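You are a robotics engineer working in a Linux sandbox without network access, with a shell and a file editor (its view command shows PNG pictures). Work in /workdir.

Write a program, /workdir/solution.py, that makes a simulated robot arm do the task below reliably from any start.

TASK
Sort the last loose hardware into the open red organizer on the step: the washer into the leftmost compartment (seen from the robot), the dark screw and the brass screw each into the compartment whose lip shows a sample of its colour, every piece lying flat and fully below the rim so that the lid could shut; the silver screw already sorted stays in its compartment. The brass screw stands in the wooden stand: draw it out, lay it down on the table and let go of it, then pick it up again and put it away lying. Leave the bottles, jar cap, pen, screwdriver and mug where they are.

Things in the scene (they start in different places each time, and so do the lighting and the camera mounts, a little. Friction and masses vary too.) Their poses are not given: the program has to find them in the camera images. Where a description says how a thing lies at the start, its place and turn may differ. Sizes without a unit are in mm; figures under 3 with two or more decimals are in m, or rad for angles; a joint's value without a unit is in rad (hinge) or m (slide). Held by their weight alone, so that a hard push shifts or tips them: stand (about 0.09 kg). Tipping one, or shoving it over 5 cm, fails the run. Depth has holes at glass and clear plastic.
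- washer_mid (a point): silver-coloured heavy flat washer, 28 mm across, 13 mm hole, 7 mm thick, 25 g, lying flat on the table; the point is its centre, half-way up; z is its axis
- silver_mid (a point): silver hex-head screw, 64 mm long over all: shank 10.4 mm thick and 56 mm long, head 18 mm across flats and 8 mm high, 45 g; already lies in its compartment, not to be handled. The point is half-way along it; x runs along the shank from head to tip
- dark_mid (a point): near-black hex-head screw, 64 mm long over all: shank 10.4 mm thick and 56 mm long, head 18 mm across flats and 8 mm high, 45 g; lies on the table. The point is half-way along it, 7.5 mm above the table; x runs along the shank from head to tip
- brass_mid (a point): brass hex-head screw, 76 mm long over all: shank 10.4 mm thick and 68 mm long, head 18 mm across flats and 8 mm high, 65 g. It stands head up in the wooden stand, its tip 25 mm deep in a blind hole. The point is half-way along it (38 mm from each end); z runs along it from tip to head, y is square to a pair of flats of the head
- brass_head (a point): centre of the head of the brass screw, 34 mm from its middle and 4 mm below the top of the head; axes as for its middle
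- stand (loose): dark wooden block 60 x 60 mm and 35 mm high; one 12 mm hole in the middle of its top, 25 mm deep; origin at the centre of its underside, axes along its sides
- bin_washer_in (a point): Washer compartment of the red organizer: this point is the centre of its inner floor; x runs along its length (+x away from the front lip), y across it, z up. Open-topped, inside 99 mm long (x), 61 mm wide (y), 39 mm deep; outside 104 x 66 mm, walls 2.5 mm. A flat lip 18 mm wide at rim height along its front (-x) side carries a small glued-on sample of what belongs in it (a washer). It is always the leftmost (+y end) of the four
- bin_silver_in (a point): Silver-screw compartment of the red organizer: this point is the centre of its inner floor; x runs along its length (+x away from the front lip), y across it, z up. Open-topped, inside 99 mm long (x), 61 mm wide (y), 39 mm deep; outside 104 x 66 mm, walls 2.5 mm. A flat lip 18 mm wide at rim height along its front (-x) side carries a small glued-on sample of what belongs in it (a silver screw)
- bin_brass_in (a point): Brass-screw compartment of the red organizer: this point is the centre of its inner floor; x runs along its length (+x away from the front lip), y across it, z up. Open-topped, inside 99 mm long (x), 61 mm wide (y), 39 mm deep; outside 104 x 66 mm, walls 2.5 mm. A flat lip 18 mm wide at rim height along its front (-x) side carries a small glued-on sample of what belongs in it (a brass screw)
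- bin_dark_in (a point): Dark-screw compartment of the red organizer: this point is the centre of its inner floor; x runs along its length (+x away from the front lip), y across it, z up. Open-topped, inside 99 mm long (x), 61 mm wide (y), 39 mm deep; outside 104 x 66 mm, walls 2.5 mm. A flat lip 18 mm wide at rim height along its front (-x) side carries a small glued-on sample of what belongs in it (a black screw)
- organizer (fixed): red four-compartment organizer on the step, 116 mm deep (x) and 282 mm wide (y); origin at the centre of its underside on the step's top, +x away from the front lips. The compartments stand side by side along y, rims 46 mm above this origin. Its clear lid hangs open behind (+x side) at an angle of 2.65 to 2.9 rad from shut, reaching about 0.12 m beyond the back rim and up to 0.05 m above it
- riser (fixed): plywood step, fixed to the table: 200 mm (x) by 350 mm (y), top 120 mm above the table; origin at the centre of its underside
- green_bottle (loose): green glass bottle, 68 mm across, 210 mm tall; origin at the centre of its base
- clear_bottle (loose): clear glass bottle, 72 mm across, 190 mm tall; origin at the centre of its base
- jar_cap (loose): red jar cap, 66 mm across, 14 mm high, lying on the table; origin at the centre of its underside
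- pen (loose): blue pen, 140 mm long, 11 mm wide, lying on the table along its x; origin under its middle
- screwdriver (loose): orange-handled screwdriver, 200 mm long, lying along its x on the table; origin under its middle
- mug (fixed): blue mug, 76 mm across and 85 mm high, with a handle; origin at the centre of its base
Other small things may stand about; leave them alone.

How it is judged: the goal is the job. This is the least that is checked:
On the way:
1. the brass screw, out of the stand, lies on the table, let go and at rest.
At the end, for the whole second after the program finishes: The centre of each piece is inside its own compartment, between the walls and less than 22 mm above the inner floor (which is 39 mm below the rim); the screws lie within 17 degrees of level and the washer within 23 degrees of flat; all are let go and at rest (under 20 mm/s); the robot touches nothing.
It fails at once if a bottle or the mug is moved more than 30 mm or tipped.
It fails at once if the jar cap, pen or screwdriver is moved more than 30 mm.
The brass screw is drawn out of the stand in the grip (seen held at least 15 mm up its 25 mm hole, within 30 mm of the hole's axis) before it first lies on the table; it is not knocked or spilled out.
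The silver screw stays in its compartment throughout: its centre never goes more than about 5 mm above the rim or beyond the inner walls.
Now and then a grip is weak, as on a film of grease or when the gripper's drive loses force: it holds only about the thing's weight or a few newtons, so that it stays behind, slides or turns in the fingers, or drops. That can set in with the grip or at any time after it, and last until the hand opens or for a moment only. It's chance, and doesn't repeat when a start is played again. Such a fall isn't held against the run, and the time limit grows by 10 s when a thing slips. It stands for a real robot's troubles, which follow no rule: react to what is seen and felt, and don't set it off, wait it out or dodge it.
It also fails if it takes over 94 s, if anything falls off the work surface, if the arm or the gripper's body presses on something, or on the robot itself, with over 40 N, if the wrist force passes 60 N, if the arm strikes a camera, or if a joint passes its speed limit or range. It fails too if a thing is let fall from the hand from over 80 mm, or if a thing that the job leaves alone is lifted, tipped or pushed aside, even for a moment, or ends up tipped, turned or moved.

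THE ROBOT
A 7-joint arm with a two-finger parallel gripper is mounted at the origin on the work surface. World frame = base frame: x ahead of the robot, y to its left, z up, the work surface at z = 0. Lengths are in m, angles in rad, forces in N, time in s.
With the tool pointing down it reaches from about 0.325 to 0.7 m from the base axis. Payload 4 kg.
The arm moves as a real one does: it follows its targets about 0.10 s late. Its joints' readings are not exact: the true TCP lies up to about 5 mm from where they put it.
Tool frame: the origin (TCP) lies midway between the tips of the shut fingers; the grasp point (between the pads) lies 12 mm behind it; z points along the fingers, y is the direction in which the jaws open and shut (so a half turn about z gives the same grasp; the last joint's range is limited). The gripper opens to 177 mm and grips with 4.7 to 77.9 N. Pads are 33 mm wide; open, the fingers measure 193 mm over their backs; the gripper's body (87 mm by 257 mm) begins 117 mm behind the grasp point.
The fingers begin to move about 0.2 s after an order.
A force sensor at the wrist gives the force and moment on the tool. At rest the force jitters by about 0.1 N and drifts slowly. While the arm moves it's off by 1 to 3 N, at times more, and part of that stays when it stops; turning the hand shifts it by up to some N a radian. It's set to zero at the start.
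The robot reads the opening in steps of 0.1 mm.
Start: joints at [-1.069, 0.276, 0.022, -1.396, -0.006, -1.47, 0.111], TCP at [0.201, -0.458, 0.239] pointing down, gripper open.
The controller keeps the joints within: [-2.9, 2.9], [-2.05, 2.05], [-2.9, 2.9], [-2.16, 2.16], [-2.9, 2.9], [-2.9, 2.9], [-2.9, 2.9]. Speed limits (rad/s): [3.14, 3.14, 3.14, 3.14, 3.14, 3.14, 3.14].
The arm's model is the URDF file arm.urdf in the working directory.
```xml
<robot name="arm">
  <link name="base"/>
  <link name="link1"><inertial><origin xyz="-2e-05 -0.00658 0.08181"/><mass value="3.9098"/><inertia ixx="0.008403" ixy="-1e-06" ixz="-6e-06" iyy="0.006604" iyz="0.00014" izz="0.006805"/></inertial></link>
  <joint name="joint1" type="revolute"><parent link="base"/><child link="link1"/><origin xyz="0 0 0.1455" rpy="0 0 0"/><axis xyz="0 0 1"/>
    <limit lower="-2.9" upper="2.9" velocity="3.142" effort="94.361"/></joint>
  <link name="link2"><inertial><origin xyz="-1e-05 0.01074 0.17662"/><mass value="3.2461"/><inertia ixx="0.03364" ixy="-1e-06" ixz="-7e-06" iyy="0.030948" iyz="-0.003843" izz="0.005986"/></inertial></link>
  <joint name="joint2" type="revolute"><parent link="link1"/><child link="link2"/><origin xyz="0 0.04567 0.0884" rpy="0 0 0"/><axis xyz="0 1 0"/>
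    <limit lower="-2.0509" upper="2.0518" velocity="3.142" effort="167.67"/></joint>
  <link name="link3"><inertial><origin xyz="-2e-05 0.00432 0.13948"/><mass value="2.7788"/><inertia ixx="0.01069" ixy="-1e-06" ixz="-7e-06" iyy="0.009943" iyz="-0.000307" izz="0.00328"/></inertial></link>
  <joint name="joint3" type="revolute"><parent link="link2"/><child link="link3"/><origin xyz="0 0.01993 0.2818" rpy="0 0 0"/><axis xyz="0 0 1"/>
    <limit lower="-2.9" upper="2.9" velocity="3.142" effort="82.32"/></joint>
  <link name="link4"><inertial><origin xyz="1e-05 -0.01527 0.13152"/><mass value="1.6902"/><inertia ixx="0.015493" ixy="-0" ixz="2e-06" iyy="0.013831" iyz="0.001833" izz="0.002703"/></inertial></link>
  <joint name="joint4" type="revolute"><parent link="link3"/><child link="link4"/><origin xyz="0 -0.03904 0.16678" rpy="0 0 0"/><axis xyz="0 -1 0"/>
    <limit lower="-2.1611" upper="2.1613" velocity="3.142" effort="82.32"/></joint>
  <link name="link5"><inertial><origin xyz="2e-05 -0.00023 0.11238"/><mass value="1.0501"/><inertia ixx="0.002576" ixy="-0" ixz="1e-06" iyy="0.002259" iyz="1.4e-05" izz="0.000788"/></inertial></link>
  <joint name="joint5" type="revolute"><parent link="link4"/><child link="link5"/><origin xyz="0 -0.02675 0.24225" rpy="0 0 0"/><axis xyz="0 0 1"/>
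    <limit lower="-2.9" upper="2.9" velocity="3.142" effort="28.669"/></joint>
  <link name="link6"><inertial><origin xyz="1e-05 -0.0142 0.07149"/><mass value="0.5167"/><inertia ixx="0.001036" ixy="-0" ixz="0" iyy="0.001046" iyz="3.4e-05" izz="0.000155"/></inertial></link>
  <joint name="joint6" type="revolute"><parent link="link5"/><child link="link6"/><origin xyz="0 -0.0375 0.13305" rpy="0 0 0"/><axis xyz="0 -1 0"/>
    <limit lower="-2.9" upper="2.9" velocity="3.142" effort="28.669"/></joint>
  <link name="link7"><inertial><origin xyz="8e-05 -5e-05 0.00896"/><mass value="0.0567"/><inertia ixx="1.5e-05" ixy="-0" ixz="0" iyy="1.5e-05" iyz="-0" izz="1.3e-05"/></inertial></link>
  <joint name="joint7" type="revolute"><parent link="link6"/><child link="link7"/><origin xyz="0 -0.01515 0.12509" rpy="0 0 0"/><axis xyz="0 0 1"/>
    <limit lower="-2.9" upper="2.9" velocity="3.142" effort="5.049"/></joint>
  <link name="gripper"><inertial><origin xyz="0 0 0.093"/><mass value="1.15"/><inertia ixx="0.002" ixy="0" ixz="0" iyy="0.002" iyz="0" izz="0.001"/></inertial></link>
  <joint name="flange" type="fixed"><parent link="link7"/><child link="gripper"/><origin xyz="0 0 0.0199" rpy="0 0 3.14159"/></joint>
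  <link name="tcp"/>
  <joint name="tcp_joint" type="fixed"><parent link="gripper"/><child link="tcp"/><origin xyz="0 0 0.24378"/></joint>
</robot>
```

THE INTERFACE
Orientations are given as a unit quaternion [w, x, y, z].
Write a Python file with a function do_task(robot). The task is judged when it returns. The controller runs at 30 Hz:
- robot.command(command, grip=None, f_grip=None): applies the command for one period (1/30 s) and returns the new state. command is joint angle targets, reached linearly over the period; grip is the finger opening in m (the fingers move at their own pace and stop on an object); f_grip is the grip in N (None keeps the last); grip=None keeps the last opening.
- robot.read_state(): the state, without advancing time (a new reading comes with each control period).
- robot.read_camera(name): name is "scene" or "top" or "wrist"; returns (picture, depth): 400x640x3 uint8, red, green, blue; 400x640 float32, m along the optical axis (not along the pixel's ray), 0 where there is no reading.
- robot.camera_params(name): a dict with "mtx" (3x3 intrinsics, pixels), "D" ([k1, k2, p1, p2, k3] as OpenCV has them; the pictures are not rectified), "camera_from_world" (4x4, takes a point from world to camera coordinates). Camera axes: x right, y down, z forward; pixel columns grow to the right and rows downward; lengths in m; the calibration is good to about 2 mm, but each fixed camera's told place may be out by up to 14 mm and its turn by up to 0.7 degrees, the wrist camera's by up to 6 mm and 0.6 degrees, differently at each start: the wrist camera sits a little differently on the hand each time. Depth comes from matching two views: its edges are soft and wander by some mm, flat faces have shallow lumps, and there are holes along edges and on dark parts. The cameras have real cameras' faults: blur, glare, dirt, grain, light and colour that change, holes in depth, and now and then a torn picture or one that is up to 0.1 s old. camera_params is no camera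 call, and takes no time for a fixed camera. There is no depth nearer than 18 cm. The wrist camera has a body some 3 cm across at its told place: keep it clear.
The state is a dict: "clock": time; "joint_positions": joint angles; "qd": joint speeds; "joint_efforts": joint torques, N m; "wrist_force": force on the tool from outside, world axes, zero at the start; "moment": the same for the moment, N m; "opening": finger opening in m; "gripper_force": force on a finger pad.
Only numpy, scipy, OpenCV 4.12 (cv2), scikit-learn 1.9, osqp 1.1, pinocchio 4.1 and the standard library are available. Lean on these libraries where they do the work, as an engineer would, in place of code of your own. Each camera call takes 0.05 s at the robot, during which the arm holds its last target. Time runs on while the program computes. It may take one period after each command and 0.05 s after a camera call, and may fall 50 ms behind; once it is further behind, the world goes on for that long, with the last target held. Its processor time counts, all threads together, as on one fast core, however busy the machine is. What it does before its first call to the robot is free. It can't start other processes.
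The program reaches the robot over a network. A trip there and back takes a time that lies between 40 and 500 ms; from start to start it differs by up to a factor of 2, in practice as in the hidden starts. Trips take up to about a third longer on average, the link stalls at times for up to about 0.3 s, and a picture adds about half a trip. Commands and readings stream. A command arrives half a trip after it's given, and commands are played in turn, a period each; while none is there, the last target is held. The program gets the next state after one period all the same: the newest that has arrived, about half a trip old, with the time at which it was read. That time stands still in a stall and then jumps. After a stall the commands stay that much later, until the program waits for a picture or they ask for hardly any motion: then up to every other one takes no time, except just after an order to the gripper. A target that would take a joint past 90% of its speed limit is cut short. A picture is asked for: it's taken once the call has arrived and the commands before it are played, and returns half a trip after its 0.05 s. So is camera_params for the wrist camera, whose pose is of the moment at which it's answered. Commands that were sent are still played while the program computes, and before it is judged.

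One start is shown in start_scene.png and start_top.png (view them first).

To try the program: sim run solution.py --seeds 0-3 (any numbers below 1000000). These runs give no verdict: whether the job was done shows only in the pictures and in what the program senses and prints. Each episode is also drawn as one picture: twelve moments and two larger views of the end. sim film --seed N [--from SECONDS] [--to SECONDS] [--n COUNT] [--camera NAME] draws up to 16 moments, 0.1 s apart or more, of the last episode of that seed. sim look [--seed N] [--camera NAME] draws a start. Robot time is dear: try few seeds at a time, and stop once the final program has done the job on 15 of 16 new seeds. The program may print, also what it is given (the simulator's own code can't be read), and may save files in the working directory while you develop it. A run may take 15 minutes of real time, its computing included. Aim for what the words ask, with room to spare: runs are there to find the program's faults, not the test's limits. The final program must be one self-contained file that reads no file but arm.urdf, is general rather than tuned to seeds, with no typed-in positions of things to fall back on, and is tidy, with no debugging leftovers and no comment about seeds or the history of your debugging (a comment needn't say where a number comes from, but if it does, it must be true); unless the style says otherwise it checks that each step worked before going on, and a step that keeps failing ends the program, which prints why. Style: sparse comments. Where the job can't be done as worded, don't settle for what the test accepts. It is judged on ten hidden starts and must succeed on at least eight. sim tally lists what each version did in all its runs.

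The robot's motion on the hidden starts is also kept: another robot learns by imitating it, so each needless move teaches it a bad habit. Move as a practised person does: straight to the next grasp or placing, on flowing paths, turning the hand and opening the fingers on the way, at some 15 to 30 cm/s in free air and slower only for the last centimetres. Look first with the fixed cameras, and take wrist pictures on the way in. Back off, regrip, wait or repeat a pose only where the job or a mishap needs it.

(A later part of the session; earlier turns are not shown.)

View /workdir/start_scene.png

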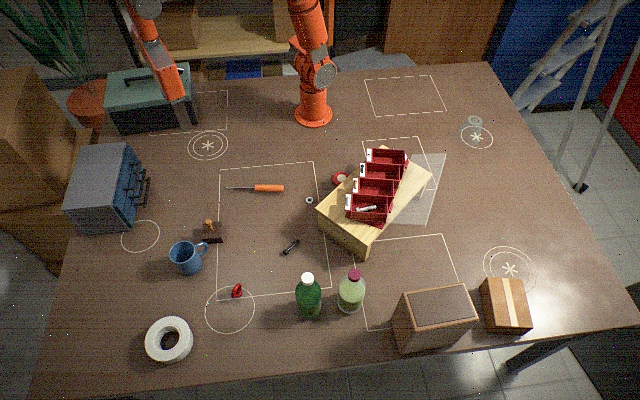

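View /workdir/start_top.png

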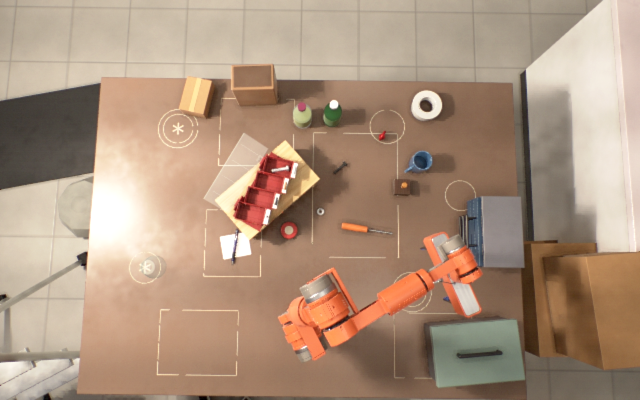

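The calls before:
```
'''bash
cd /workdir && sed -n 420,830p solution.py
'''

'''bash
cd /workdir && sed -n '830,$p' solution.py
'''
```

```text
        self.organizer = self.find_organizer()
        self.stand = self.find_stand()
        self.mark_stand(HEAD_Z + 0.006)

    def register(self):
        """Moves both cameras half-way to where their pictures of the table agree."""
        grid, margin, detail = Grid((0.5, -0.1), 0.42, 0.003), 12, []
        for view in self.views:
            grey = view.log_colour(grid.at(0)).mean(0)
            flat = blur((abs(view.rise(grid.at(0))) < 0.02).astype("f4"), 2) > 0.8
            detail.append(np.clip(blur(grey, 1) - blur(grey, 3), -0.1, 0.1) * flat)
        inner = detail[1][margin:-margin, margin:-margin]
        shift = (np.array(peak(cv2.matchTemplate(detail[0], inner, cv2.TM_CCORR))) - margin) * grid.res
        self.views[0].pose[:2, 3] -= shift / 2
        self.views[1].pose[:2, 3] += shift / 2

    def shift(self, offset):
        """Moves the whole survey into agreement with the wrist camera."""
        for view in self.views:
            view.pose[:2, 3] += offset
        for xy in (self.grid.centre, self.grid.xy, self.organizer.centre, self.stand):
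            xy += offset

    def height_map(self):
        maps = []
        for view in self.views:
            p = view.solid_points(1)
            p = p[(p[:, 2] > -0.03) & (p[:, 2] < 0.225) & (np.hypot(p[:, 0], p[:, 1]) > 0.14)]
            height = np.full(self.grid.shape, -1, "f4")
            np.maximum.at(height, self.grid.cells(p[:, :2]), p[:, 2])
            closed = cv2.morphologyEx(height, cv2.MORPH_CLOSE, np.ones((3, 3)))
            maps.append(np.where(height > -1, height, closed))
        scene, top = maps
        top = np.where(top > 0.025, top, 0)
        heights = np.where((scene > -1) & (top < scene + 0.05), scene, top)
        heights[(heights < 0.02) & (blur(heights.clip(0, 0.02), 1) < 0.0065)] = 0
        heights[[0, -1]] = heights[:, [0, -1]] = 0
        return heights.clip(0)

    def find_organizer(self):
        votes = np.zeros(self.grid.shape, "f4")
        for view in self.views:
            red, green, _ = view.log_colour(self.grid.at(RIM_Z - 0.015))
            votes += (blur(red - green - np.median(red - green), 1) > 0.15) / 2
        votes *= (self.heights > STEP_Z - 0.01) & (self.heights < RIM_Z + 0.015)
        seed = self.grid.place(peak(blur(votes, 10)))
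        votes += np.select([self.heights > RIM_Z - 0.02, self.heights > 0.1], [1, -0.3], -1)
        best = (-np.inf,)
        for yaw in np.arctan2(seed[1], seed[0]) + np.radians(np.arange(-90, 90, 3)):
            grid = Grid(seed, (0.14, 0.26), 0.005, yaw)
            score = cv2.boxFilter(votes[self.grid.cells(grid.xy)], -1, (55, 25), borderType=cv2.BORDER_CONSTANT)
            if score.max() > best[0]:
                best = score.max(), grid.place(peak(score)), yaw
        score, centre, yaw = best
        if score < 0.15:
            raise Failure("the organizer is not to be seen")
        rough = Organizer(centre + LIP / 2 * heading(yaw), yaw, yaw + BIN_SKEW)
        p = self.views[0].solid_points(1)
        rim = p[abs(p[:, 2] - RIM_Z) < 0.014, :2]
        return rough.fitted(rim[rough.inside(rim).min(0) < 0.03], 0.003)[0]

    def find_stand(self):
        radius = np.hypot(*np.mgrid[-13:14, -13:14]) * self.grid.res
        top, around = (radius > 0.012) & (radius < 0.028), (radius > 0.05) & (radius < 0.062)
        height = self.heights.clip(0, 0.05)
        misfit = cv2.filter2D(abs(height - STAND_Z), -1, top / top.sum())
        misfit += cv2.filter2D(height, -1, around / around.sum())
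        misfit[~in_reach(self.grid.xy)] = 1
        if misfit.min() > 0.025:
            raise Failure("the stand is not to be seen")
        return self.grid.place(peak(-misfit))

    def ground(self, xy):
        """Height of the surface that a piece would lie on."""
        ground = np.where(self.heights[self.grid.cells(xy)] > 0.1, STEP_Z, 0.0)
        near = np.linalg.norm(xy - self.organizer.centre, axis=-1) < 0.17
        ground[near] = np.where(self.organizer.inside(xy[near]).min(0) < WALL, FLOOR_Z, ground[near])
        return ground

    def mark_stand(self, height):
        radius = np.linalg.norm(self.grid.xy - self.stand, axis=-1)
        self.heights[radius < 0.028] = STAND_Z
        self.heights[radius < 0.013] = height
        self.field = self.distance_field()

    def distance_field(self):
        """Distance to the nearest tall thing, up to 40 mm, in layers of one cell's height."""
        heights, xy, res = self.heights * (self.heights > 0.018), self.grid.xy, self.grid.res
        local = (xy - self.organizer.centre) @ rot2(self.organizer.row)
        away = box_distance(local, (0.08, 0.155)) > 0
        heights[away & (abs(heights - STEP_Z) < 0.012)] = STEP_Z
        # Glass and clear plastic have no depth: the bottles are put under their caps, the lid on its hinge.
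        caps, _ = ndimage.label(ndimage.binary_opening(away & (heights > 0.175), np.ones((2, 2))))
        for k, box in enumerate(ndimage.find_objects(caps), 1):
            cap = caps[box] == k
            if cap.sum() < 120:
                radius = np.linalg.norm(xy - xy[box][cap].mean(0), axis=-1)
                top = heights[box][cap].max()
                heights = np.maximum(heights, np.interp(radius, [0.018, 0.036, 0.038], [top, top - 0.04, 0]))
        lid = box_distance(local - [0.12, 0], (0.065, 0.145)) < 0
        heights[lid] = np.maximum(heights[lid], RIM_Z + 0.005 + 0.42 * (local[lid, 0] - 0.055))
        flat = np.full((56, *heights.shape), 0.04, "f4")
        for k in range(46):
            free = (heights < max(k - 0.5, 0.1) * res).astype("u1")
            flat[k] = (cv2.distanceTransform(free, cv2.DIST_L2, 5) * res - res / 2).clip(0, 0.04)
        field, flat = flat ** 2, flat ** 2
        for k in range(1, 8):
            np.minimum(field[k:], flat[:-k] + np.float32(k * res) ** 2, out=field[k:])
        return np.sqrt(field)

    def clearance(self, poses, points):
        """For each pose, how near points of the tool frame come to anything on the table."""
        frames = np.array([frame(pose) for pose in poses])
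        world = points @ frames[:, :3, :3].transpose(0, 2, 1) + frames[:, None, :3, 3]
        layer = (world[..., 2] / self.grid.res).astype(int).clip(0, len(self.field) - 1)
        return self.field[(layer, *self.grid.cells(world[..., :2]))].min(1)

    def remove(self, xy, radius):
        self.heights[(np.linalg.norm(self.grid.xy - xy, axis=-1) < radius) & (self.heights < 0.02)] = 0

    def clutter(self, xy, ground):
        near = np.linalg.norm(self.grid.xy - xy, axis=-1) < 0.07
        return self.grid.xy[near & (self.heights > ground + 0.006)]

    def free_spots(self):
        """Places on the bare table, with the room around each."""
        bare = ndimage.binary_opening(self.heights > 0, np.ones((2, 2))) == 0
        room = cv2.distanceTransform(bare.astype("u1"), cv2.DIST_L2, 5)[::6, ::6] * self.grid.res
        xy = self.grid.xy[::6, ::6]
        good = (room > 0.055) & (abs(np.linalg.norm(xy, axis=-1) - 0.53) < 0.11) & (xy[..., 0] > 0.3)
        return xy[good], room[good]

    def sight(self, piece, views=None, moved=False):
        """Where the fixed cameras see the piece, likeliest first.

        One that has been moved may also lie on the step, and is new since the first pictures.
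        """
        def standing_out(view):
            tint = piece.tint(*view.log_colour(points))
            return np.minimum(*(over_background(tint, grid.res, 1.5, r) for r in (0.03, 0.12))).clip(0)

        grid = Grid((0.44, 0), (0.34, 0.6), 0.003 if piece.length else 0.002)
        ground, evidence, found = self.ground(grid.xy), [], []
        points = grid.at(ground + 0.006)
        allowed = in_reach(grid.xy) & (moved | (ground == 0)) & (self.heights[self.grid.cells(grid.xy)] < ground + 0.025)
        for view, first in zip(views or self.views, self.views):
            view.pose = first.pose
            image = standing_out(view)
            if moved:
                image = (image - 1.3 * cv2.dilate(standing_out(first), np.ones((3, 3)))).clip(0)
            shown = blur((abs(view.rise(points)) < 0.025).astype("f4"), 0.005 / grid.res)
            evidence.append((view, image, shown))
            found += match(image, grid, piece, allowed & (shown > 0.5), 4)
        found = [s for s in found if s.score > 0.02 and np.linalg.norm(s.xy - self.stand) > 0.047]
        for s in found:
            span = s.xy + np.linspace(-1, 1, 9)[:, None] * (piece.length / 2 + 0.015) * heading(s.angle)
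            s.score, s.ground = 0, ground[grid.cells(s.xy)]
            for view, image, shown in evidence:
                trust = 1 if grid.read(shown, span).min() > 0.4 else 0.3
                xy, angle = align(image, grid, piece, s.xy, s.angle)
                s.score += trust * contrast(image, grid, piece, xy, angle).clip(-0.05)
                if piece.length:
                    s.score -= blueness(view, piece, xy, angle, s.ground + 0.006)
        return sorted(found, key=lambda s: -s.score)

# ---------------------------------------------------------------- wrist camera

def calibrate(view, opening):
    """The wrist camera's pose on the hand, from where the edges of the blue pads appear.

    The view's pose is the told one in the tool frame. Returns None for a poor picture.
    """
    told = view.pose.copy()
    blue = blur(view.picture[..., 2].astype("f4") - view.picture[..., 0], 0.8)
    blue = np.maximum(blue, np.median(blue[::8, ::8]))
    t, reach = np.linspace(0, 1, 25)[:, None], np.arange(-16, 16.1, 0.25)
    edges = []
    for y in (-opening / 2, opening / 2):
        inside = np.array([0, y, -0.02])
        edges.append(([-0.011, y, PAD_END] + t * [0.022, 0, 0], inside))
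        edges.append(([-PAD_HALF, y, -0.006] + t * [0, 0, -0.035], inside))

    def mount(x):
        view.pose = pin.SE3(pin.exp3(np.array([0, 0, x[3]])), x[:3]).homogeneous @ told
        return view.pose

    targets = []
    for points, inside in edges:
        uv = view.project(points)
        normal = rot2(np.pi / 2) @ (uv[-1] - uv[0])
        normal *= np.sign(normal @ (view.project(inside) - uv[0])) / np.linalg.norm(normal)
        strip = cv2.remap(blue, (uv[:, None] + reach[:, None] * normal).astype("f4"), None, cv2.INTER_LINEAR)
        slope = ndimage.gaussian_filter1d(np.median(strip, 0), 4, order=1)
        if slope.max() < 0.3:
            return None
        targets.append((normal, uv.mean(0) @ normal + reach[slope.argmax()]))

    def residual(x):
        mount(x)
        return [view.project(p).mean(0) @ n - at for (p, _), (n, at) in zip(edges, targets)] + [x[3] * 60]

    fit = least_squares(residual, np.zeros(4), x_scale=0.001)
    return mount(fit.x) if abs(fit.x[:3]).max() < 0.012 and fit.cost < 4 else None


def hide_hand(view, tool, opening, holding):
    """Marks the hand and its load as hiding what is behind them."""
    profile = (-0.001, 0.001), (0.006, 0.001), (-0.001, -0.125), (0.014, -0.125)
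    solids = [[[x, side * (opening / 2 + y), z] for x in (-0.018, 0.018) for y, z in profile] for side in (-1, 1)]
    if holding:
        solids.append(list(product((-0.048, 0.048), (-0.015, 0.015), (-0.018, 0.004))))
    for corners in solids:
        outline = cv2.convexHull(view.project(apply(tool, np.array(corners))).astype("i4"))
        cv2.fillConvexPoly(view.unhidden, outline, 0)
    view.unhidden[int(view.project(apply(tool, np.array([PAD_HALF, 0, -0.124])))[1]):] = 0


def height_error(view, xy, half, z):
    """By how much a level surface around a place seems higher than it is."""
    rise = view.rise(Grid(xy, half, 0.002).at(z))
    rise = rise[abs(rise) < 0.012]
    if len(rise) < 30:
        return None
    return np.median(rise[rise < np.percentile(rise, 30) + 0.002])


def sight_close(view, table, piece, centre, reach, offset, least=0.3):
    """The piece as the wrist camera sees it within reach of a place, or None."""
    grid = Grid(centre, reach + 0.055, 0.001 if reach < 0.07 else 0.002)
    ground = table.ground(grid.xy) + offset
    points = grid.at(ground + 0.007)
    rise, shown = view.rise(points) + 0.007, view.shows(points)
    known = np.isfinite(rise) & shown
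    on_ground = known & (abs(rise) < 0.012)
    if on_ground.sum() < 200:
        return None
    usable = shown & ~(rise > 0.03)
    height = over_background(np.where(known & usable, rise, np.median(rise[on_ground])), grid.res, 0.03)
    red, green, blue = view.log_colour(points)
    tint, in_bin = piece.tint(red, green, blue), abs(ground - offset - FLOOR_Z) < 0.001
    for part in (in_bin, ~in_bin):
        if np.any(part & on_ground):
            tint[part] -= np.median(tint[part & on_ground])
    colour = ((over_background(tint * usable, grid.res, 1.5) - 0.08) / 0.24).clip(0, 1) * usable
    if piece is DARK and np.any(in_bin & on_ground):        # shadows on the floor are dark too, but red
        light, grey = (c - np.median(c[in_bin & on_ground]) for c in (red, green - red))
        colour[in_bin] = (((grey - 0.12) / 0.3).clip(0, 1) * ((0.1 - light) / 0.2).clip(0, 1) * usable)[in_bin]
    shape = ((height - 0.001) / 0.004).clip(0, 1) * (height < 0.023)
    image = np.where(known, shape * (1 + colour) / 2, 0.8 * colour).astype("f4")
    allowed = (np.linalg.norm(grid.xy - centre, axis=-1) < reach) & usable
    sightings = []
    for found in match(image, grid, piece, allowed, 2 if reach < 0.07 else 7):
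        distance = piece.distance(*np.moveaxis((grid.xy - found.xy) @ rot2(found.angle), -1, 0))
        beside = (distance > 0) & (distance < 0.004)
        if np.mean(rise[beside] > 0.02) < 0.2:
            found.ground = table.ground(found.xy[None])[0]
            if piece.length:
                found.score = min(found.score, 1.5 * colour[distance < -0.001].mean())
                found.score -= blueness(view, piece, found.xy, found.angle, found.ground + offset + 0.007)
            sightings.append(found)
    return max((s for s in sightings if s.score > least), key=lambda s: s.score, default=None)


def sight_head(view, stand, offset):
    """Centre of the brass screw's head above the stand, or None."""
    p = view.solid_points(1)
    p = p[np.linalg.norm(p[:, :2] - stand, axis=1) < 0.03] - [0, 0, offset]
    head = p[abs(p[:, 2] - HEAD_Z) < 0.008]
    if len(head) < 40:
        return None

    def off_surface(centre):
        radial = np.linalg.norm(head[:, :2] - centre[:2], axis=1)
        above = head[:, 2] - centre[2]
        to_head = box_distance(np.c_[radial, above], (0.0095, 0.004))
        return np.r_[np.minimum(to_head, np.maximum(radial - 0.0052, above)), 5 * (centre[2] - HEAD_Z)]

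    start = np.r_[np.median(head[:, :2], 0), HEAD_Z]
    fit = least_squares(off_surface, start, loss="soft_l1", f_scale=0.001, x_scale=0.001, max_nfev=15)
    return fit.x + [0, 0, offset]


def sight_organizer(view, organizer, offset):
    """The organizer as fitted to its rims, or None."""
    p = view.cloud(2).reshape(-1, 3)
    rim = p[abs(p[:, 2] - offset - RIM_Z) < 0.005, :2]
    rim = rim[organizer.inside(rim).min(0) < 0.025]
    if len(rim) < 100:
        return None
    fitted, share = organizer.fitted(rim, 0.0012)
    return fitted if share > 0.6 else None


# ---------------------------------------------------------------- motion

SPEED, ACCELERATION, JOINT_SPEED = 0.3, 0.8, 1.8
EMPTY = 0.004                               # at a narrower opening nothing is held
LEVER = np.array([1, 1, 1, 0.15, 0.25])      # makes a length of a change of pose


def curve(waypoints, count):
    """Evenly spaced poses on a smooth path that rounds the waypoints, and its length."""
    degree = min(2, len(waypoints) - 1)
    knots = np.r_[[0] * degree, np.linspace(0, 1, len(waypoints) - degree + 1), [1] * degree]
    spline, u = BSpline(knots, np.array(waypoints), degree), np.linspace(0, 1, 300)
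    s = np.r_[0, np.cumsum(np.linalg.norm(np.diff(spline(u), axis=0) * LEVER, axis=1))]
    return spline(np.interp(np.linspace(0, s[-1], count), s, u)), s[-1]


def schedule(poses, joints, length, gentle_start, gentle_end, speed):
    """Distance along the path at each control period."""
    s, ds = np.linspace(0, length, len(poses), retstep=True)
    bend = np.linalg.norm(np.gradient(np.gradient(poses * LEVER, ds, axis=0), ds, axis=0), axis=1)
    v = np.minimum(JOINT_SPEED / abs(joints(s, 1)).max(1), np.sqrt(ACCELERATION / (bend + 1e-6))).clip(max=speed)
    if gentle_start:
        v = np.minimum(v, 0.05 + 3 * s)
    if gentle_end:
        v = np.minimum(v, 0.03 + 4 * (length - s - 0.004).clip(0))
    v[[0, -1]] = 0
    v = np.sqrt((v ** 2 + 2 * ACCELERATION * abs(s[:, None] - s)).min(1))
    t = np.r_[0, np.cumsum(2 * ds / (v[1:] + v[:-1]))]
    steps = np.interp(np.arange(-2 * DT, t[-1] + 4 * DT, DT), t, s)
    return np.r_[np.convolve(steps, np.array([1, 2, 2, 1]) / 6, "valid")[:-1], length]


class Arm:
    def __init__(self, robot):
        self.robot, self.state = robot, robot.read_state()
        self.q, self.opening = self.state["joint_positions"].copy(), self.state["opening"]
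        tool = fk(self.q)
        self.pose = np.r_[tool[:3, 3], np.arctan2(tool[1, 0], tool[0, 0]), 0]
        self.forces, self.holding, self.lost_at = [self.state["wrist_force"]], False, None
        self.lens = robot.camera_params("wrist")
        told = np.linalg.inv(self.lens["camera_from_world"] @ tool)
        for _ in range(4):
            self.mount = calibrate(View("wrist", *robot.read_camera("wrist"), self.lens, told), self.opening)
            if self.mount is not None:
                return
        raise Failure("the wrist camera does not see the finger pads")

    def tick(self, q=None):
        self.q = self.q if q is None else q
        self.state = self.robot.command(self.q, grip=self.opening, f_grip=GRIP_FORCE)
        self.forces.append(self.state["wrist_force"])

    def measured(self):
        return fk(self.state["joint_positions"])

    def bumped(self, limit):
        before, now = np.median(self.forces[-17:-4] or self.forces, axis=0), np.array(self.forces[-2:])
        change = np.linalg.norm(now - before, axis=1)
        return change[0] > limit / 2 and change[-1] > limit and now[-1] @ now[-1] > before @ before

    def move(self, waypoints, opening=None, gentle_start=False, gentle_end=False, speed=SPEED):
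        """Follows a smooth path. Returns False if it was stopped short by a contact."""
        poses, length = curve([self.pose, *waypoints], 161)
        if length < 0.0005:
            self.opening = opening or self.opening
            return True
        knots = joint_path(poses[4::4], self.q)
        if knots is None:
            raise Mishap("the path leaves the arm's reach")
        joints = CubicSpline(np.linspace(0, length, len(knots)), knots)
        steps = schedule(poses, joints, length, gentle_start, gentle_end, speed)

        def go(s):
            self.pose = np.array([np.interp(s, np.linspace(0, length, len(poses)), c) for c in poses.T])
            self.tick(joints(s))

        for i, s in enumerate(steps):
            if opening is not None and s >= min(0.06, length / 3):
                self.opening = opening
            go(s)
            if self.holding and self.state["opening"] < EMPTY:
                self.lost_at = self.measured()[:2, 3]
                for k in i + np.cumsum(np.linspace(0.9, 0.1, 7)):
                    go(np.interp(k, np.arange(len(steps)), steps))
                self.holding = False
                raise Mishap("it slipped out of the fingers")
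            if self.bumped(9 if gentle_end and length - s < 0.05 else 16):
                apart = np.linalg.norm(joints(steps[:i + 1]) - self.state["joint_positions"], axis=1)
                for back in np.linspace(s, max(steps[apart.argmin()] - 0.001, 0), 3)[1:]:
                    go(back)
                self.settle()
                self.forces = self.forces[-1:]
                return False
        return True

    def settle(self):
        for _ in range(30):
            if np.linalg.norm(self.measured()[:3, 3] - self.pose[:3]) < 0.0015:
                break
            self.tick()

    def look(self):
        self.settle()
        picture, depth = self.robot.read_camera("wrist")
        self.state = self.robot.read_state()
        tool = self.measured()
        view = View("wrist", picture, depth, self.lens, tool @ self.mount)
        hide_hand(view, tool, self.state["opening"], self.holding)
        return view

    def grip(self):
        """Shuts the fingers and returns the width of what they hold."""
        self.opening, widths = 0.0, [self.state["opening"]]
        for _ in range(60):
            self.tick()
            widths.append(self.state["opening"])
            stopped = len(widths) > 4 and np.ptp(widths[-4:]) < 0.0004
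            if stopped and widths[-1] < widths[0] - 0.002 and (self.state["gripper_force"] > 0.5 or len(widths) > 25):
```

```text
            if stopped and widths[-1] < widths[0] - 0.002 and (self.state["gripper_force"] > 0.5 or len(widths) > 25):
                break
        self.holding = widths[-1] > EMPTY
        return widths[-1]

    def release(self, opening):
        self.opening, self.holding = opening, False
        for _ in range(45):
            self.tick()
            if self.state["opening"] > opening - 0.002:
                return
        raise Failure("the fingers do not open")


# ---------------------------------------------------------------- the job

@dataclass
class Grasp:
    pose: np.ndarray
    opening: float
    ahead: float        # the piece's middle from the TCP, along the hand's heading
    height: float       # the TCP above what the piece lies on


def crowding(clearance, enough):
    return 0.008 / (np.clip(clearance, 0, enough) + 0.001) - 0.008 / (enough + 0.001)


def turn(a, b):
    """About how far the last joint turns between two poses."""
    return abs(a[3] - np.arctan2(a[1], a[0]) - b[3] + np.arctan2(b[1], b[0]))


def upper_hand(opening):
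    points = hand_points(opening)
    return points[points[:, 2] < -0.055]


def head_in_hand(side):
    """Where the brass screw's head is gripped: in the pads' corner that will be lowest."""
    return np.array([-side * (PAD_HALF - 0.0075), 0, -0.0075])


def pose_around(point, in_hand, yaw, tilt):
    pose = np.r_[point, hand_yaw(yaw, point), tilt]
    pose[:3] -= frame(pose)[:3, :3] @ in_hand
    return pose


class Job:
    def __init__(self, robot):
        self.robot = robot
        self.table = Table(*self.fixed_views())
        self.arm = Arm(robot)
        self.home = self.arm.pose.copy()
        self.offset = 0.0       # where the joint readings put the table's height
        self.first_view = None
        self.samples = np.zeros((4, 2))
        self.handled, self.ruled_out = {BRASS}, []

    def run(self):
        washers, screws = (self.table.sight(piece) for piece in (WASHER, DARK))
        self.sort(WASHER, next(iter(washers), None))
        self.sort(DARK, self.likeliest_screw(screws))
        self.sort(BRASS, self.lay_down_brass())
        self.arm.move([raised(self.arm.pose, max(0, RIM_Z + 0.04 - self.arm.pose[2]))], gentle_start=True)
        self.arm.settle()

    def fixed_views(self):
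        return [View(name, *self.robot.read_camera(name), self.robot.camera_params(name))
                for name in ("scene", "top")]

    def likeliest_screw(self, sightings):
        """Settles any doubt that the fixed cameras leave with the first wrist picture."""
        best = next(iter(sightings), None)
        rivals = [s.score for s in sightings if np.linalg.norm(s.xy - best.xy) > 0.02]
        if self.first_view and (not best or best.score < max([0.1, *rivals]) + 0.2):
            return sight_close(self.first_view, self.table, DARK, self.first_view.pose[:2, 3], 0.3, self.offset) or best
        return best

    def fit_of_bins(self, piece):
        """For each compartment, how well the samples seen agree with the screw belonging there."""
        fit = np.full(4, -np.inf)
        for dark, brass in permutations((1, 2, 3), 2):
            own = dark if piece is DARK else brass
            fit[own] = max(fit[own], self.samples[dark, 0] + self.samples[brass, 1])
        return fit

    def bin_of(self, piece):
        return 0 if piece is WASHER else int(self.fit_of_bins(piece).argmax())

    def sure_of_bin(self, piece):
        return piece is WASHER or np.diff(np.sort(self.fit_of_bins(piece)))[-1] > 0.5

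    def over_bin(self, index):
        """The poses above a compartment that the arm can reach, one for each way round."""
        xy, yaw = self.table.organizer.bin(index), self.table.organizer.yaw
        poses = [np.r_[xy, RIM_Z + 0.045, hand_yaw(yaw + k * np.pi, xy), 0] for k in (0, 1)]
        poses = [pose for pose in poses if reachable(pose)]
        if not poses:
            raise Failure("a compartment is out of reach")
        return poses

    def measure_offset(self, view, xy, half, z):
        error = height_error(view, xy, half, z)
        self.offset = self.offset if error is None else error

    # ------------------------------------------------------------ getting about

    def travel(self, goal, opening=None, load=None, landing=False):
        """Goes to a pose on the shortest arc that keeps clear of everything."""
        start = self.arm.pose
        points = hand_points(max(self.arm.state["opening"], opening or 0))
        points = points if load is None else np.vstack([points, load])
        ground = self.table.ground(start[None, :2])[0]
        in_bin = ground == FLOOR_Z
        depth = ground + (0.03 if in_bin else 0.018) - start[2]
        if np.linalg.norm(start[:2] - self.table.stand) < 0.03 and self.arm.holding:
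            depth = 0.02
        leave = [raised(start, depth)] if depth > 0.003 else []
        arrive = [raised(goal, 0.012), goal] if landing else [goal]
        arcs = []
        for rise, fall in product((0, 0.04, 0.08, 0.13, 0.19, 0.26), (0, 0.03, 0.07, 0.12, 0.18)):
            up = [raised((leave or [start])[0], rise + 0.045 * len(leave))] if rise or leave else []
            down = [raised(arrive[0], fall + 0.035 * landing)] if fall or landing else []
            waypoints = leave + up + down + arrive
            if max(w[2] for w in waypoints) < 0.34:
                arcs.append((*curve([start, *waypoints], 32), waypoints))
        best, shortfall = None, np.inf
        for poses, _, waypoints in sorted(arcs, key=lambda arc: arc[1]):
            clear = self.table.clearance(poses, points)
            aside = [np.linalg.norm((poses - end) * LEVER * [1, 1, 0, 1, 1], axis=1) for end in (start, goal)]
            wanted = np.minimum(clear[0] + 0.5 * aside[0], clear[-1] + 0.5 * aside[1]).clip(max=0.028)
            if (wanted - clear).max() < shortfall - 0.001 and joint_path(poses[1:], self.arm.q):
                best, shortfall = waypoints, (wanted - clear).max()
            if shortfall < 0.004:
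                break
        if shortfall > 0.02:
            raise Mishap("there is no clear way")
        arrived = self.arm.move(best, opening, bool(leave), landing)
        if not arrived and not landing:
            raise Mishap("the hand met something on its way")

    # ------------------------------------------------------------ lying pieces

    def choose_grasp(self, piece, seen, clutter, keep_yaw):
        """The grasp with the most room for the least turning."""
        clutter = clutter[piece.distance(*((clutter - seen.xy) @ rot2(seen.angle)).T) > (0.005 if keep_yaw else 0.012)]
        grip_point = seen.xy - piece.balance * heading(seen.angle)
        if piece.length:
            yaws = seen.angle + np.array([0, np.pi])
        else:
            yaws = self.arm.pose[3] + np.arange(24) * np.pi / 12
        targets, options = self.over_bin(self.bin_of(piece)), []
        for yaw, tilt in product(yaws, (0, -0.3, 0.3)):
            xy, height = grip_point - 0.008 * np.sign(tilt) * heading(yaw), 0.002 + PAD_HALF * abs(np.sin(tilt))
            pose = np.r_[xy, seen.ground + height, hand_yaw(yaw, xy), tilt]
            now, later = turn(self.arm.pose, pose), min(turn(pose, target) for target in targets)
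            local = (clutter - xy) @ rot2(yaw)
            fits = []
            for slack, penalty in ((0.018, 0), (0.012, 0.25), (0.007, 0.7)):
                gaps = box_distance(local, (PAD_HALF, (piece.width + slack) / 2 + 0.005))
                room = np.sort(np.r_[gaps, 1, 1, 1])[2]
                fits.append((penalty + crowding(room, 0.008), piece.width + slack))
            tight, opening = min(fits)
            cost = tight + 4 * abs(tilt) + (0.8 if keep_yaw else 0.3) * now + 0.3 * later + 0.03 * (now - later) ** 2
            options.append((cost, Grasp(pose, opening, (seen.xy - xy) @ heading(yaw), height)))
        clear = self.table.clearance([grasp.pose for _, grasp in options], upper_hand(piece.width + 0.018))
        for k in np.argsort([cost for cost, _ in options] + crowding(clear, 0.025)):
            grasp = options[k][1]
            if clear[k] > 0 and reachable(grasp.pose) and reachable(raised(grasp.pose, 0.08)):
                return grasp
        raise Mishap("there is no room to grip it")

    def pick(self, piece, guess):
        table, arm = self.table, self.arm
        grasp = self.choose_grasp(piece, guess, table.clutter(guess.xy, guess.ground), False)
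        hover = raised(grasp.pose, HOVER if guess.ground == 0 else 0.08)
        short = hover - [*(0.025 * heading(hover[3])), 0, 0, 0]     # the fingers hide none of it from here
        if piece.length and table.clearance([raised(short, -0.02)], hand_points(0.03))[0] > 0.015 and reachable(short):
            hover = short
        if np.linalg.norm((hover - arm.pose) * LEVER) > 0.035 or arm.opening < piece.width:
            self.travel(hover, piece.width + 0.018)
        for _ in range(2):
            view = arm.look()
            self.measure_offset(view, guess.xy, 0.04, guess.ground)
            seen = sight_close(view, table, piece, guess.xy, 0.04, self.offset)
            if seen:
                break
        else:
            self.ruled_out.append(guess.xy)
            raise Mishap("it is not where it was expected")
        if not self.first_view and np.linalg.norm(seen.xy - guess.xy) < 0.025:
            table.shift(seen.xy - guess.xy)
        self.first_view = self.first_view or view
        points = view.solid_points(2)
        points = points[(abs(points[:, 2] - seen.ground - self.offset - 0.03) < 0.025)
                        & (np.linalg.norm(points[:, :2] - seen.xy, axis=1) < 0.06)]
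        grasp = self.choose_grasp(piece, seen, points[:, :2], True)
        goal = raised(grasp.pose, self.offset)
        drop = arm.pose[2] - goal[2]
        cramped = seen.ground == FLOOR_Z or grasp.opening < piece.width + 0.015
        arrived = arm.move([raised(goal, 0.75 * drop), raised(goal, 0.3 * drop), goal], grasp.opening,
                           gentle_end=True, speed=0.04 if cramped else SPEED)
        if not arrived and arm.pose[2] > goal[2] + 0.003:
            raise Mishap("the fingers landed on something")
        width = arm.grip()
        if not piece.width - 0.004 < width < max(piece.width + 0.003, 0.022):
            arm.release(grasp.opening)
            raise Mishap("the fingers did not close on it")
        table.remove(seen.xy, piece.length / 2 + 0.02)
        self.handled.add(piece)
        return grasp

    def see_bins(self, view, index):
        table = self.table
        self.measure_offset(view, table.organizer.bin(index), 0.02, FLOOR_Z)
        fitted = sight_organizer(view, table.organizer, self.offset)
        if fitted:
            table.organizer = fitted
            self.samples += fitted.samples(view, self.offset)
        return fitted is not None

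    def place(self, piece, grasp):
        arm, tilt = self.arm, grasp.pose[4]
        load = np.array([[grasp.ahead + x * piece.length / 2, 0, 0.003] for x in (-1, 1)])
        for attempt in range(4):
            index = self.bin_of(piece) if self.sure_of_bin(piece) else 0
            hover = min(self.over_bin(index), key=lambda pose: turn(arm.pose, pose)) + [0, 0, 0, 0, tilt]
            hover[:2] -= grasp.ahead * heading(hover[3])
            if index == 0:      # from just in front of the first compartment all the lips are in view
                hover += [*(-0.045 * heading(self.table.organizer.yaw)), 0.015 * (1 + attempt), -BIN_SKEW / 2, 0]
            self.travel(hover, load=load)
            if not (self.see_bins(arm.look(), index) and self.sure_of_bin(piece) and index == self.bin_of(piece)):
                continue
            centre, yaw = self.table.organizer.bin(index), hover[3] + wrap(self.table.organizer.yaw - hover[3], np.pi)
            goal = np.r_[centre - grasp.ahead * heading(yaw), FLOOR_Z + self.offset + grasp.height + 0.0005, yaw, tilt]
            arm.move([raised(goal, min(0.09, arm.pose[2] - goal[2] - 0.01)), raised(goal, 0.04), goal], gentle_end=True)
            if arm.pose[2] < RIM_Z + self.offset - 0.01:
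                break
        else:
            raise Failure(f"the compartment for the {piece.name} cannot be made out or entered")
        arm.release(min(arm.state["opening"] + 0.018, 0.037))
        seen = sight_close(arm.look(), self.table, piece, centre, 0.025, self.offset, 0.2)
        if not self.in_place(piece, seen):
            raise Mishap("it is not seen lying in its compartment")

    def in_place(self, piece, seen):
        return (bool(seen) and seen.ground == FLOOR_Z and self.sure_of_bin(piece)
                and self.table.organizer.inside(seen.xy)[self.bin_of(piece)] < 0)

    def search(self, piece):
        """Finds a piece that has got away, moving the hand only as far as it takes."""
        arm, table = self.arm, self.table

        def from_above(xy):
            pose = np.r_[xy, max(arm.pose[2], HOVER), hand_yaw(arm.pose[3], xy), 0]
            while pose[2] < 0.25 and table.clearance([pose], hand_points(0.05))[0] < 0.03:
                pose[2] += 0.02
            if not reachable(pose):
                return None
            self.travel(pose, piece.width + 0.018)
            view = arm.look()
            return sight_close(view, table, piece, xy, 0.06, self.offset) or sight_close(
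                view, table, piece, xy, 0.26, self.offset)

        def from_afar():
            found = table.sight(piece, self.fixed_views(), moved=piece in self.handled)
            return next((s for s in found if s.score > 0.05
                         and all(np.linalg.norm(s.xy - xy) > 0.02 for xy in self.ruled_out)), None)

        seen = from_above(arm.pose[:2]) or from_afar()
        before_step = table.organizer.centre - 0.17 * heading(table.organizer.row)
        for xy in (arm.lost_at, before_step, table.organizer.centre):
            if not seen and xy is not None:
                seen = from_above(xy)
        if not seen:
            self.travel(self.home)
            seen = from_afar()
        if not seen:
            raise Failure(f"the {piece.name} is nowhere to be seen")
        return seen

    def sort(self, piece, guess):
        self.ruled_out = []
        for _ in range(5):
            try:
                if not self.arm.holding:
                    guess = guess or self.search(piece)
                    if self.in_place(piece, guess):
                        return
                    grasp = self.pick(piece, guess)
                return self.place(piece, grasp)
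            except Mishap as mishap:
                print(f"The {piece.name}: {mishap}.")
                guess = None
        raise Failure(f"the {piece.name} could not be put away")

    # ------------------------------------------------------------ the standing screw

    def choose_laying(self, draw):
        """Where to lay the screw: the cost, how it will lie, and the pose at which to let go."""
        side, table = np.sign(draw[4]), self.table
        targets = self.over_bin(self.bin_of(BRASS))
        spots, room = table.free_spots()
        way = np.linalg.norm(spots - table.stand, axis=1) + 0.6 * np.linalg.norm(spots - targets[0][:2], axis=1)
        cost = 3 * way + 25 * (0.085 - room).clip(0)
        options = []
        for k, change in product(np.argsort(cost)[:45], (0, -0.4, 0.4, -0.9, 0.9)):
            angle = draw[3] + change + (np.pi if side < 0 else 0)
            head = np.r_[spots[k] - 0.034 * heading(angle), 0.0125]
            pose = pose_around(head, head_in_hand(side), draw[3] + change, -side * DRAW_TILT)
            effort = 0.4 * abs(change) + 0.3 * min(turn(pose, target) for target in targets)
            options.append((cost[k] + effort, Sighting(0, spots[k], angle), pose))
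        if not options:
            raise Failure("there is no bare place to lay the brass screw")
        laying = table.clearance([pose for *_, pose in options], hand_points(0.036))
        picking = table.clearance([np.r_[s.xy, 0.002, pose[3], 0] for _, s, pose in options], hand_points(0.03))
        costs = np.array([c for c, *_ in options]) + 100 * (0.035 - laying).clip(0) + 40 * (0.03 - picking).clip(0)
        for k in np.argsort(costs)[:30]:
            _, expected, pose = options[k]
            if laying[k] > 0.015 and reachable(pose) and reachable(raised(pose, 0.07)):
                return costs[k], expected, pose
        return np.inf, None, None

    def choose_draw(self):
        """A leaning grasp of the head, from which a swing the other way brings the screw level."""
        head, targets = np.r_[self.table.stand, HEAD_Z], self.over_bin(self.bin_of(BRASS))
        poses = [pose_around(head, head_in_hand(side), self.arm.pose[3] + k * np.pi / 12, side * DRAW_TILT)
                 for side, k in product((1, -1), range(24))]
        clear = np.minimum(*(self.table.clearance([backed(p, d) for p in poses], upper_hand(0.036)) for d in (0, 0.08)))
        costs = 100 * (0.03 - clear).clip(0)
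        costs += [0.4 * turn(self.arm.pose, p) + 0.3 * min(turn(p, t) for t in targets) for p in poses]
        plans = []
        for k in np.argsort(costs):
            draw = poses[k]
            if any(np.isfinite(cost) and other[4] == draw[4] for cost, other, *_ in plans):
                continue
            if clear[k] > 0.01 and all(reachable(p) for p in (draw, backed(draw, 0.1), raised(draw, 0.07))):
                cost, expected, laying = self.choose_laying(draw)
                plans.append((costs[k] + cost, draw, expected, laying))
        if not any(np.isfinite(cost) for cost, *_ in plans):
            raise Failure("there is no room to draw the brass screw and lay it down")
        return min(plans, key=lambda plan: plan[0])[1:]

    def grip_head(self, draw):
        """Takes the screw in the stand by its head. Returns False if it is not there."""
        arm, table = self.arm, self.table
        self.travel(backed(draw, 0.085), 0.036)
        for _ in range(2):
            view = arm.look()
            self.measure_offset(view, table.stand, 0.07, 0)
            head = sight_head(view, table.stand, self.offset)
            if head is not None:
                break
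        else:
            return False
        goal = pose_around(head, head_in_hand(np.sign(draw[4])), *draw[3:])
        if not arm.move([backed(goal, 0.06), backed(goal, 0.03), goal], gentle_end=True):
            raise Mishap("the fingers landed on something")
        if not HEAD_WIDTH - 0.003 < arm.grip() < HEAD_WIDTH + 0.005:
            arm.release(0.036)
            raise Mishap("the fingers did not close on its head")
        return True

    def lay(self, laying, expected):
        arm, side = self.arm, -np.sign(laying[4])
        shank = np.array([side * np.sin(DRAW_TILT), 0, np.cos(DRAW_TILT)])
        goal = raised(laying, self.offset)
        self.travel(goal, load=head_in_hand(side) + np.outer([0.024, 0.048, 0.072], shank), landing=True)
        if 0.006 < arm.pose[2] - goal[2] < 0.075:       # it hangs in the fingers: pull it over its tip
            goal[:2] -= 0.5 * (arm.pose[2] - goal[2]) * heading(expected.angle)
            arm.move([raised(goal, 0.8 * (arm.pose[2] - goal[2])), goal], gentle_end=True, speed=0.06)
        if arm.pose[2] - goal[2] > 0.07:
            raise Mishap("the hand met something on its way")
        arm.release(0.036)

    def lay_down_brass(self):
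        """Draws the screw out of the stand and leaves it on the table. Returns where, if known."""
        arm, table, gripped = self.arm, self.table, False
        draw, expected, laying = self.choose_draw()
        for _ in range(5):
            try:
                if not arm.holding:
                    if not self.grip_head(draw):
                        if gripped:
                            break
                        raise Mishap("its head is not to be seen")
                    gripped = True
                    table.mark_stand(STAND_Z)
                self.lay(laying, expected)
                return expected
            except Mishap as mishap:
                print(f"The brass screw: {mishap}.")
                if gripped and not arm.holding:
                    if np.linalg.norm(arm.lost_at - table.stand) > 0.04:
                        break
                    table.mark_stand(HEAD_Z + 0.006)
        else:
            raise Failure("the brass screw could not be drawn out of the stand and laid down")
        table.mark_stand(STAND_Z)
        return None


def do_task(robot):
    try:
        Job(robot).run()
        print("Each piece was seen lying in its compartment.")
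    except (Failure, Mishap) as reason:
        print(f"Stopped: {reason}.")
```

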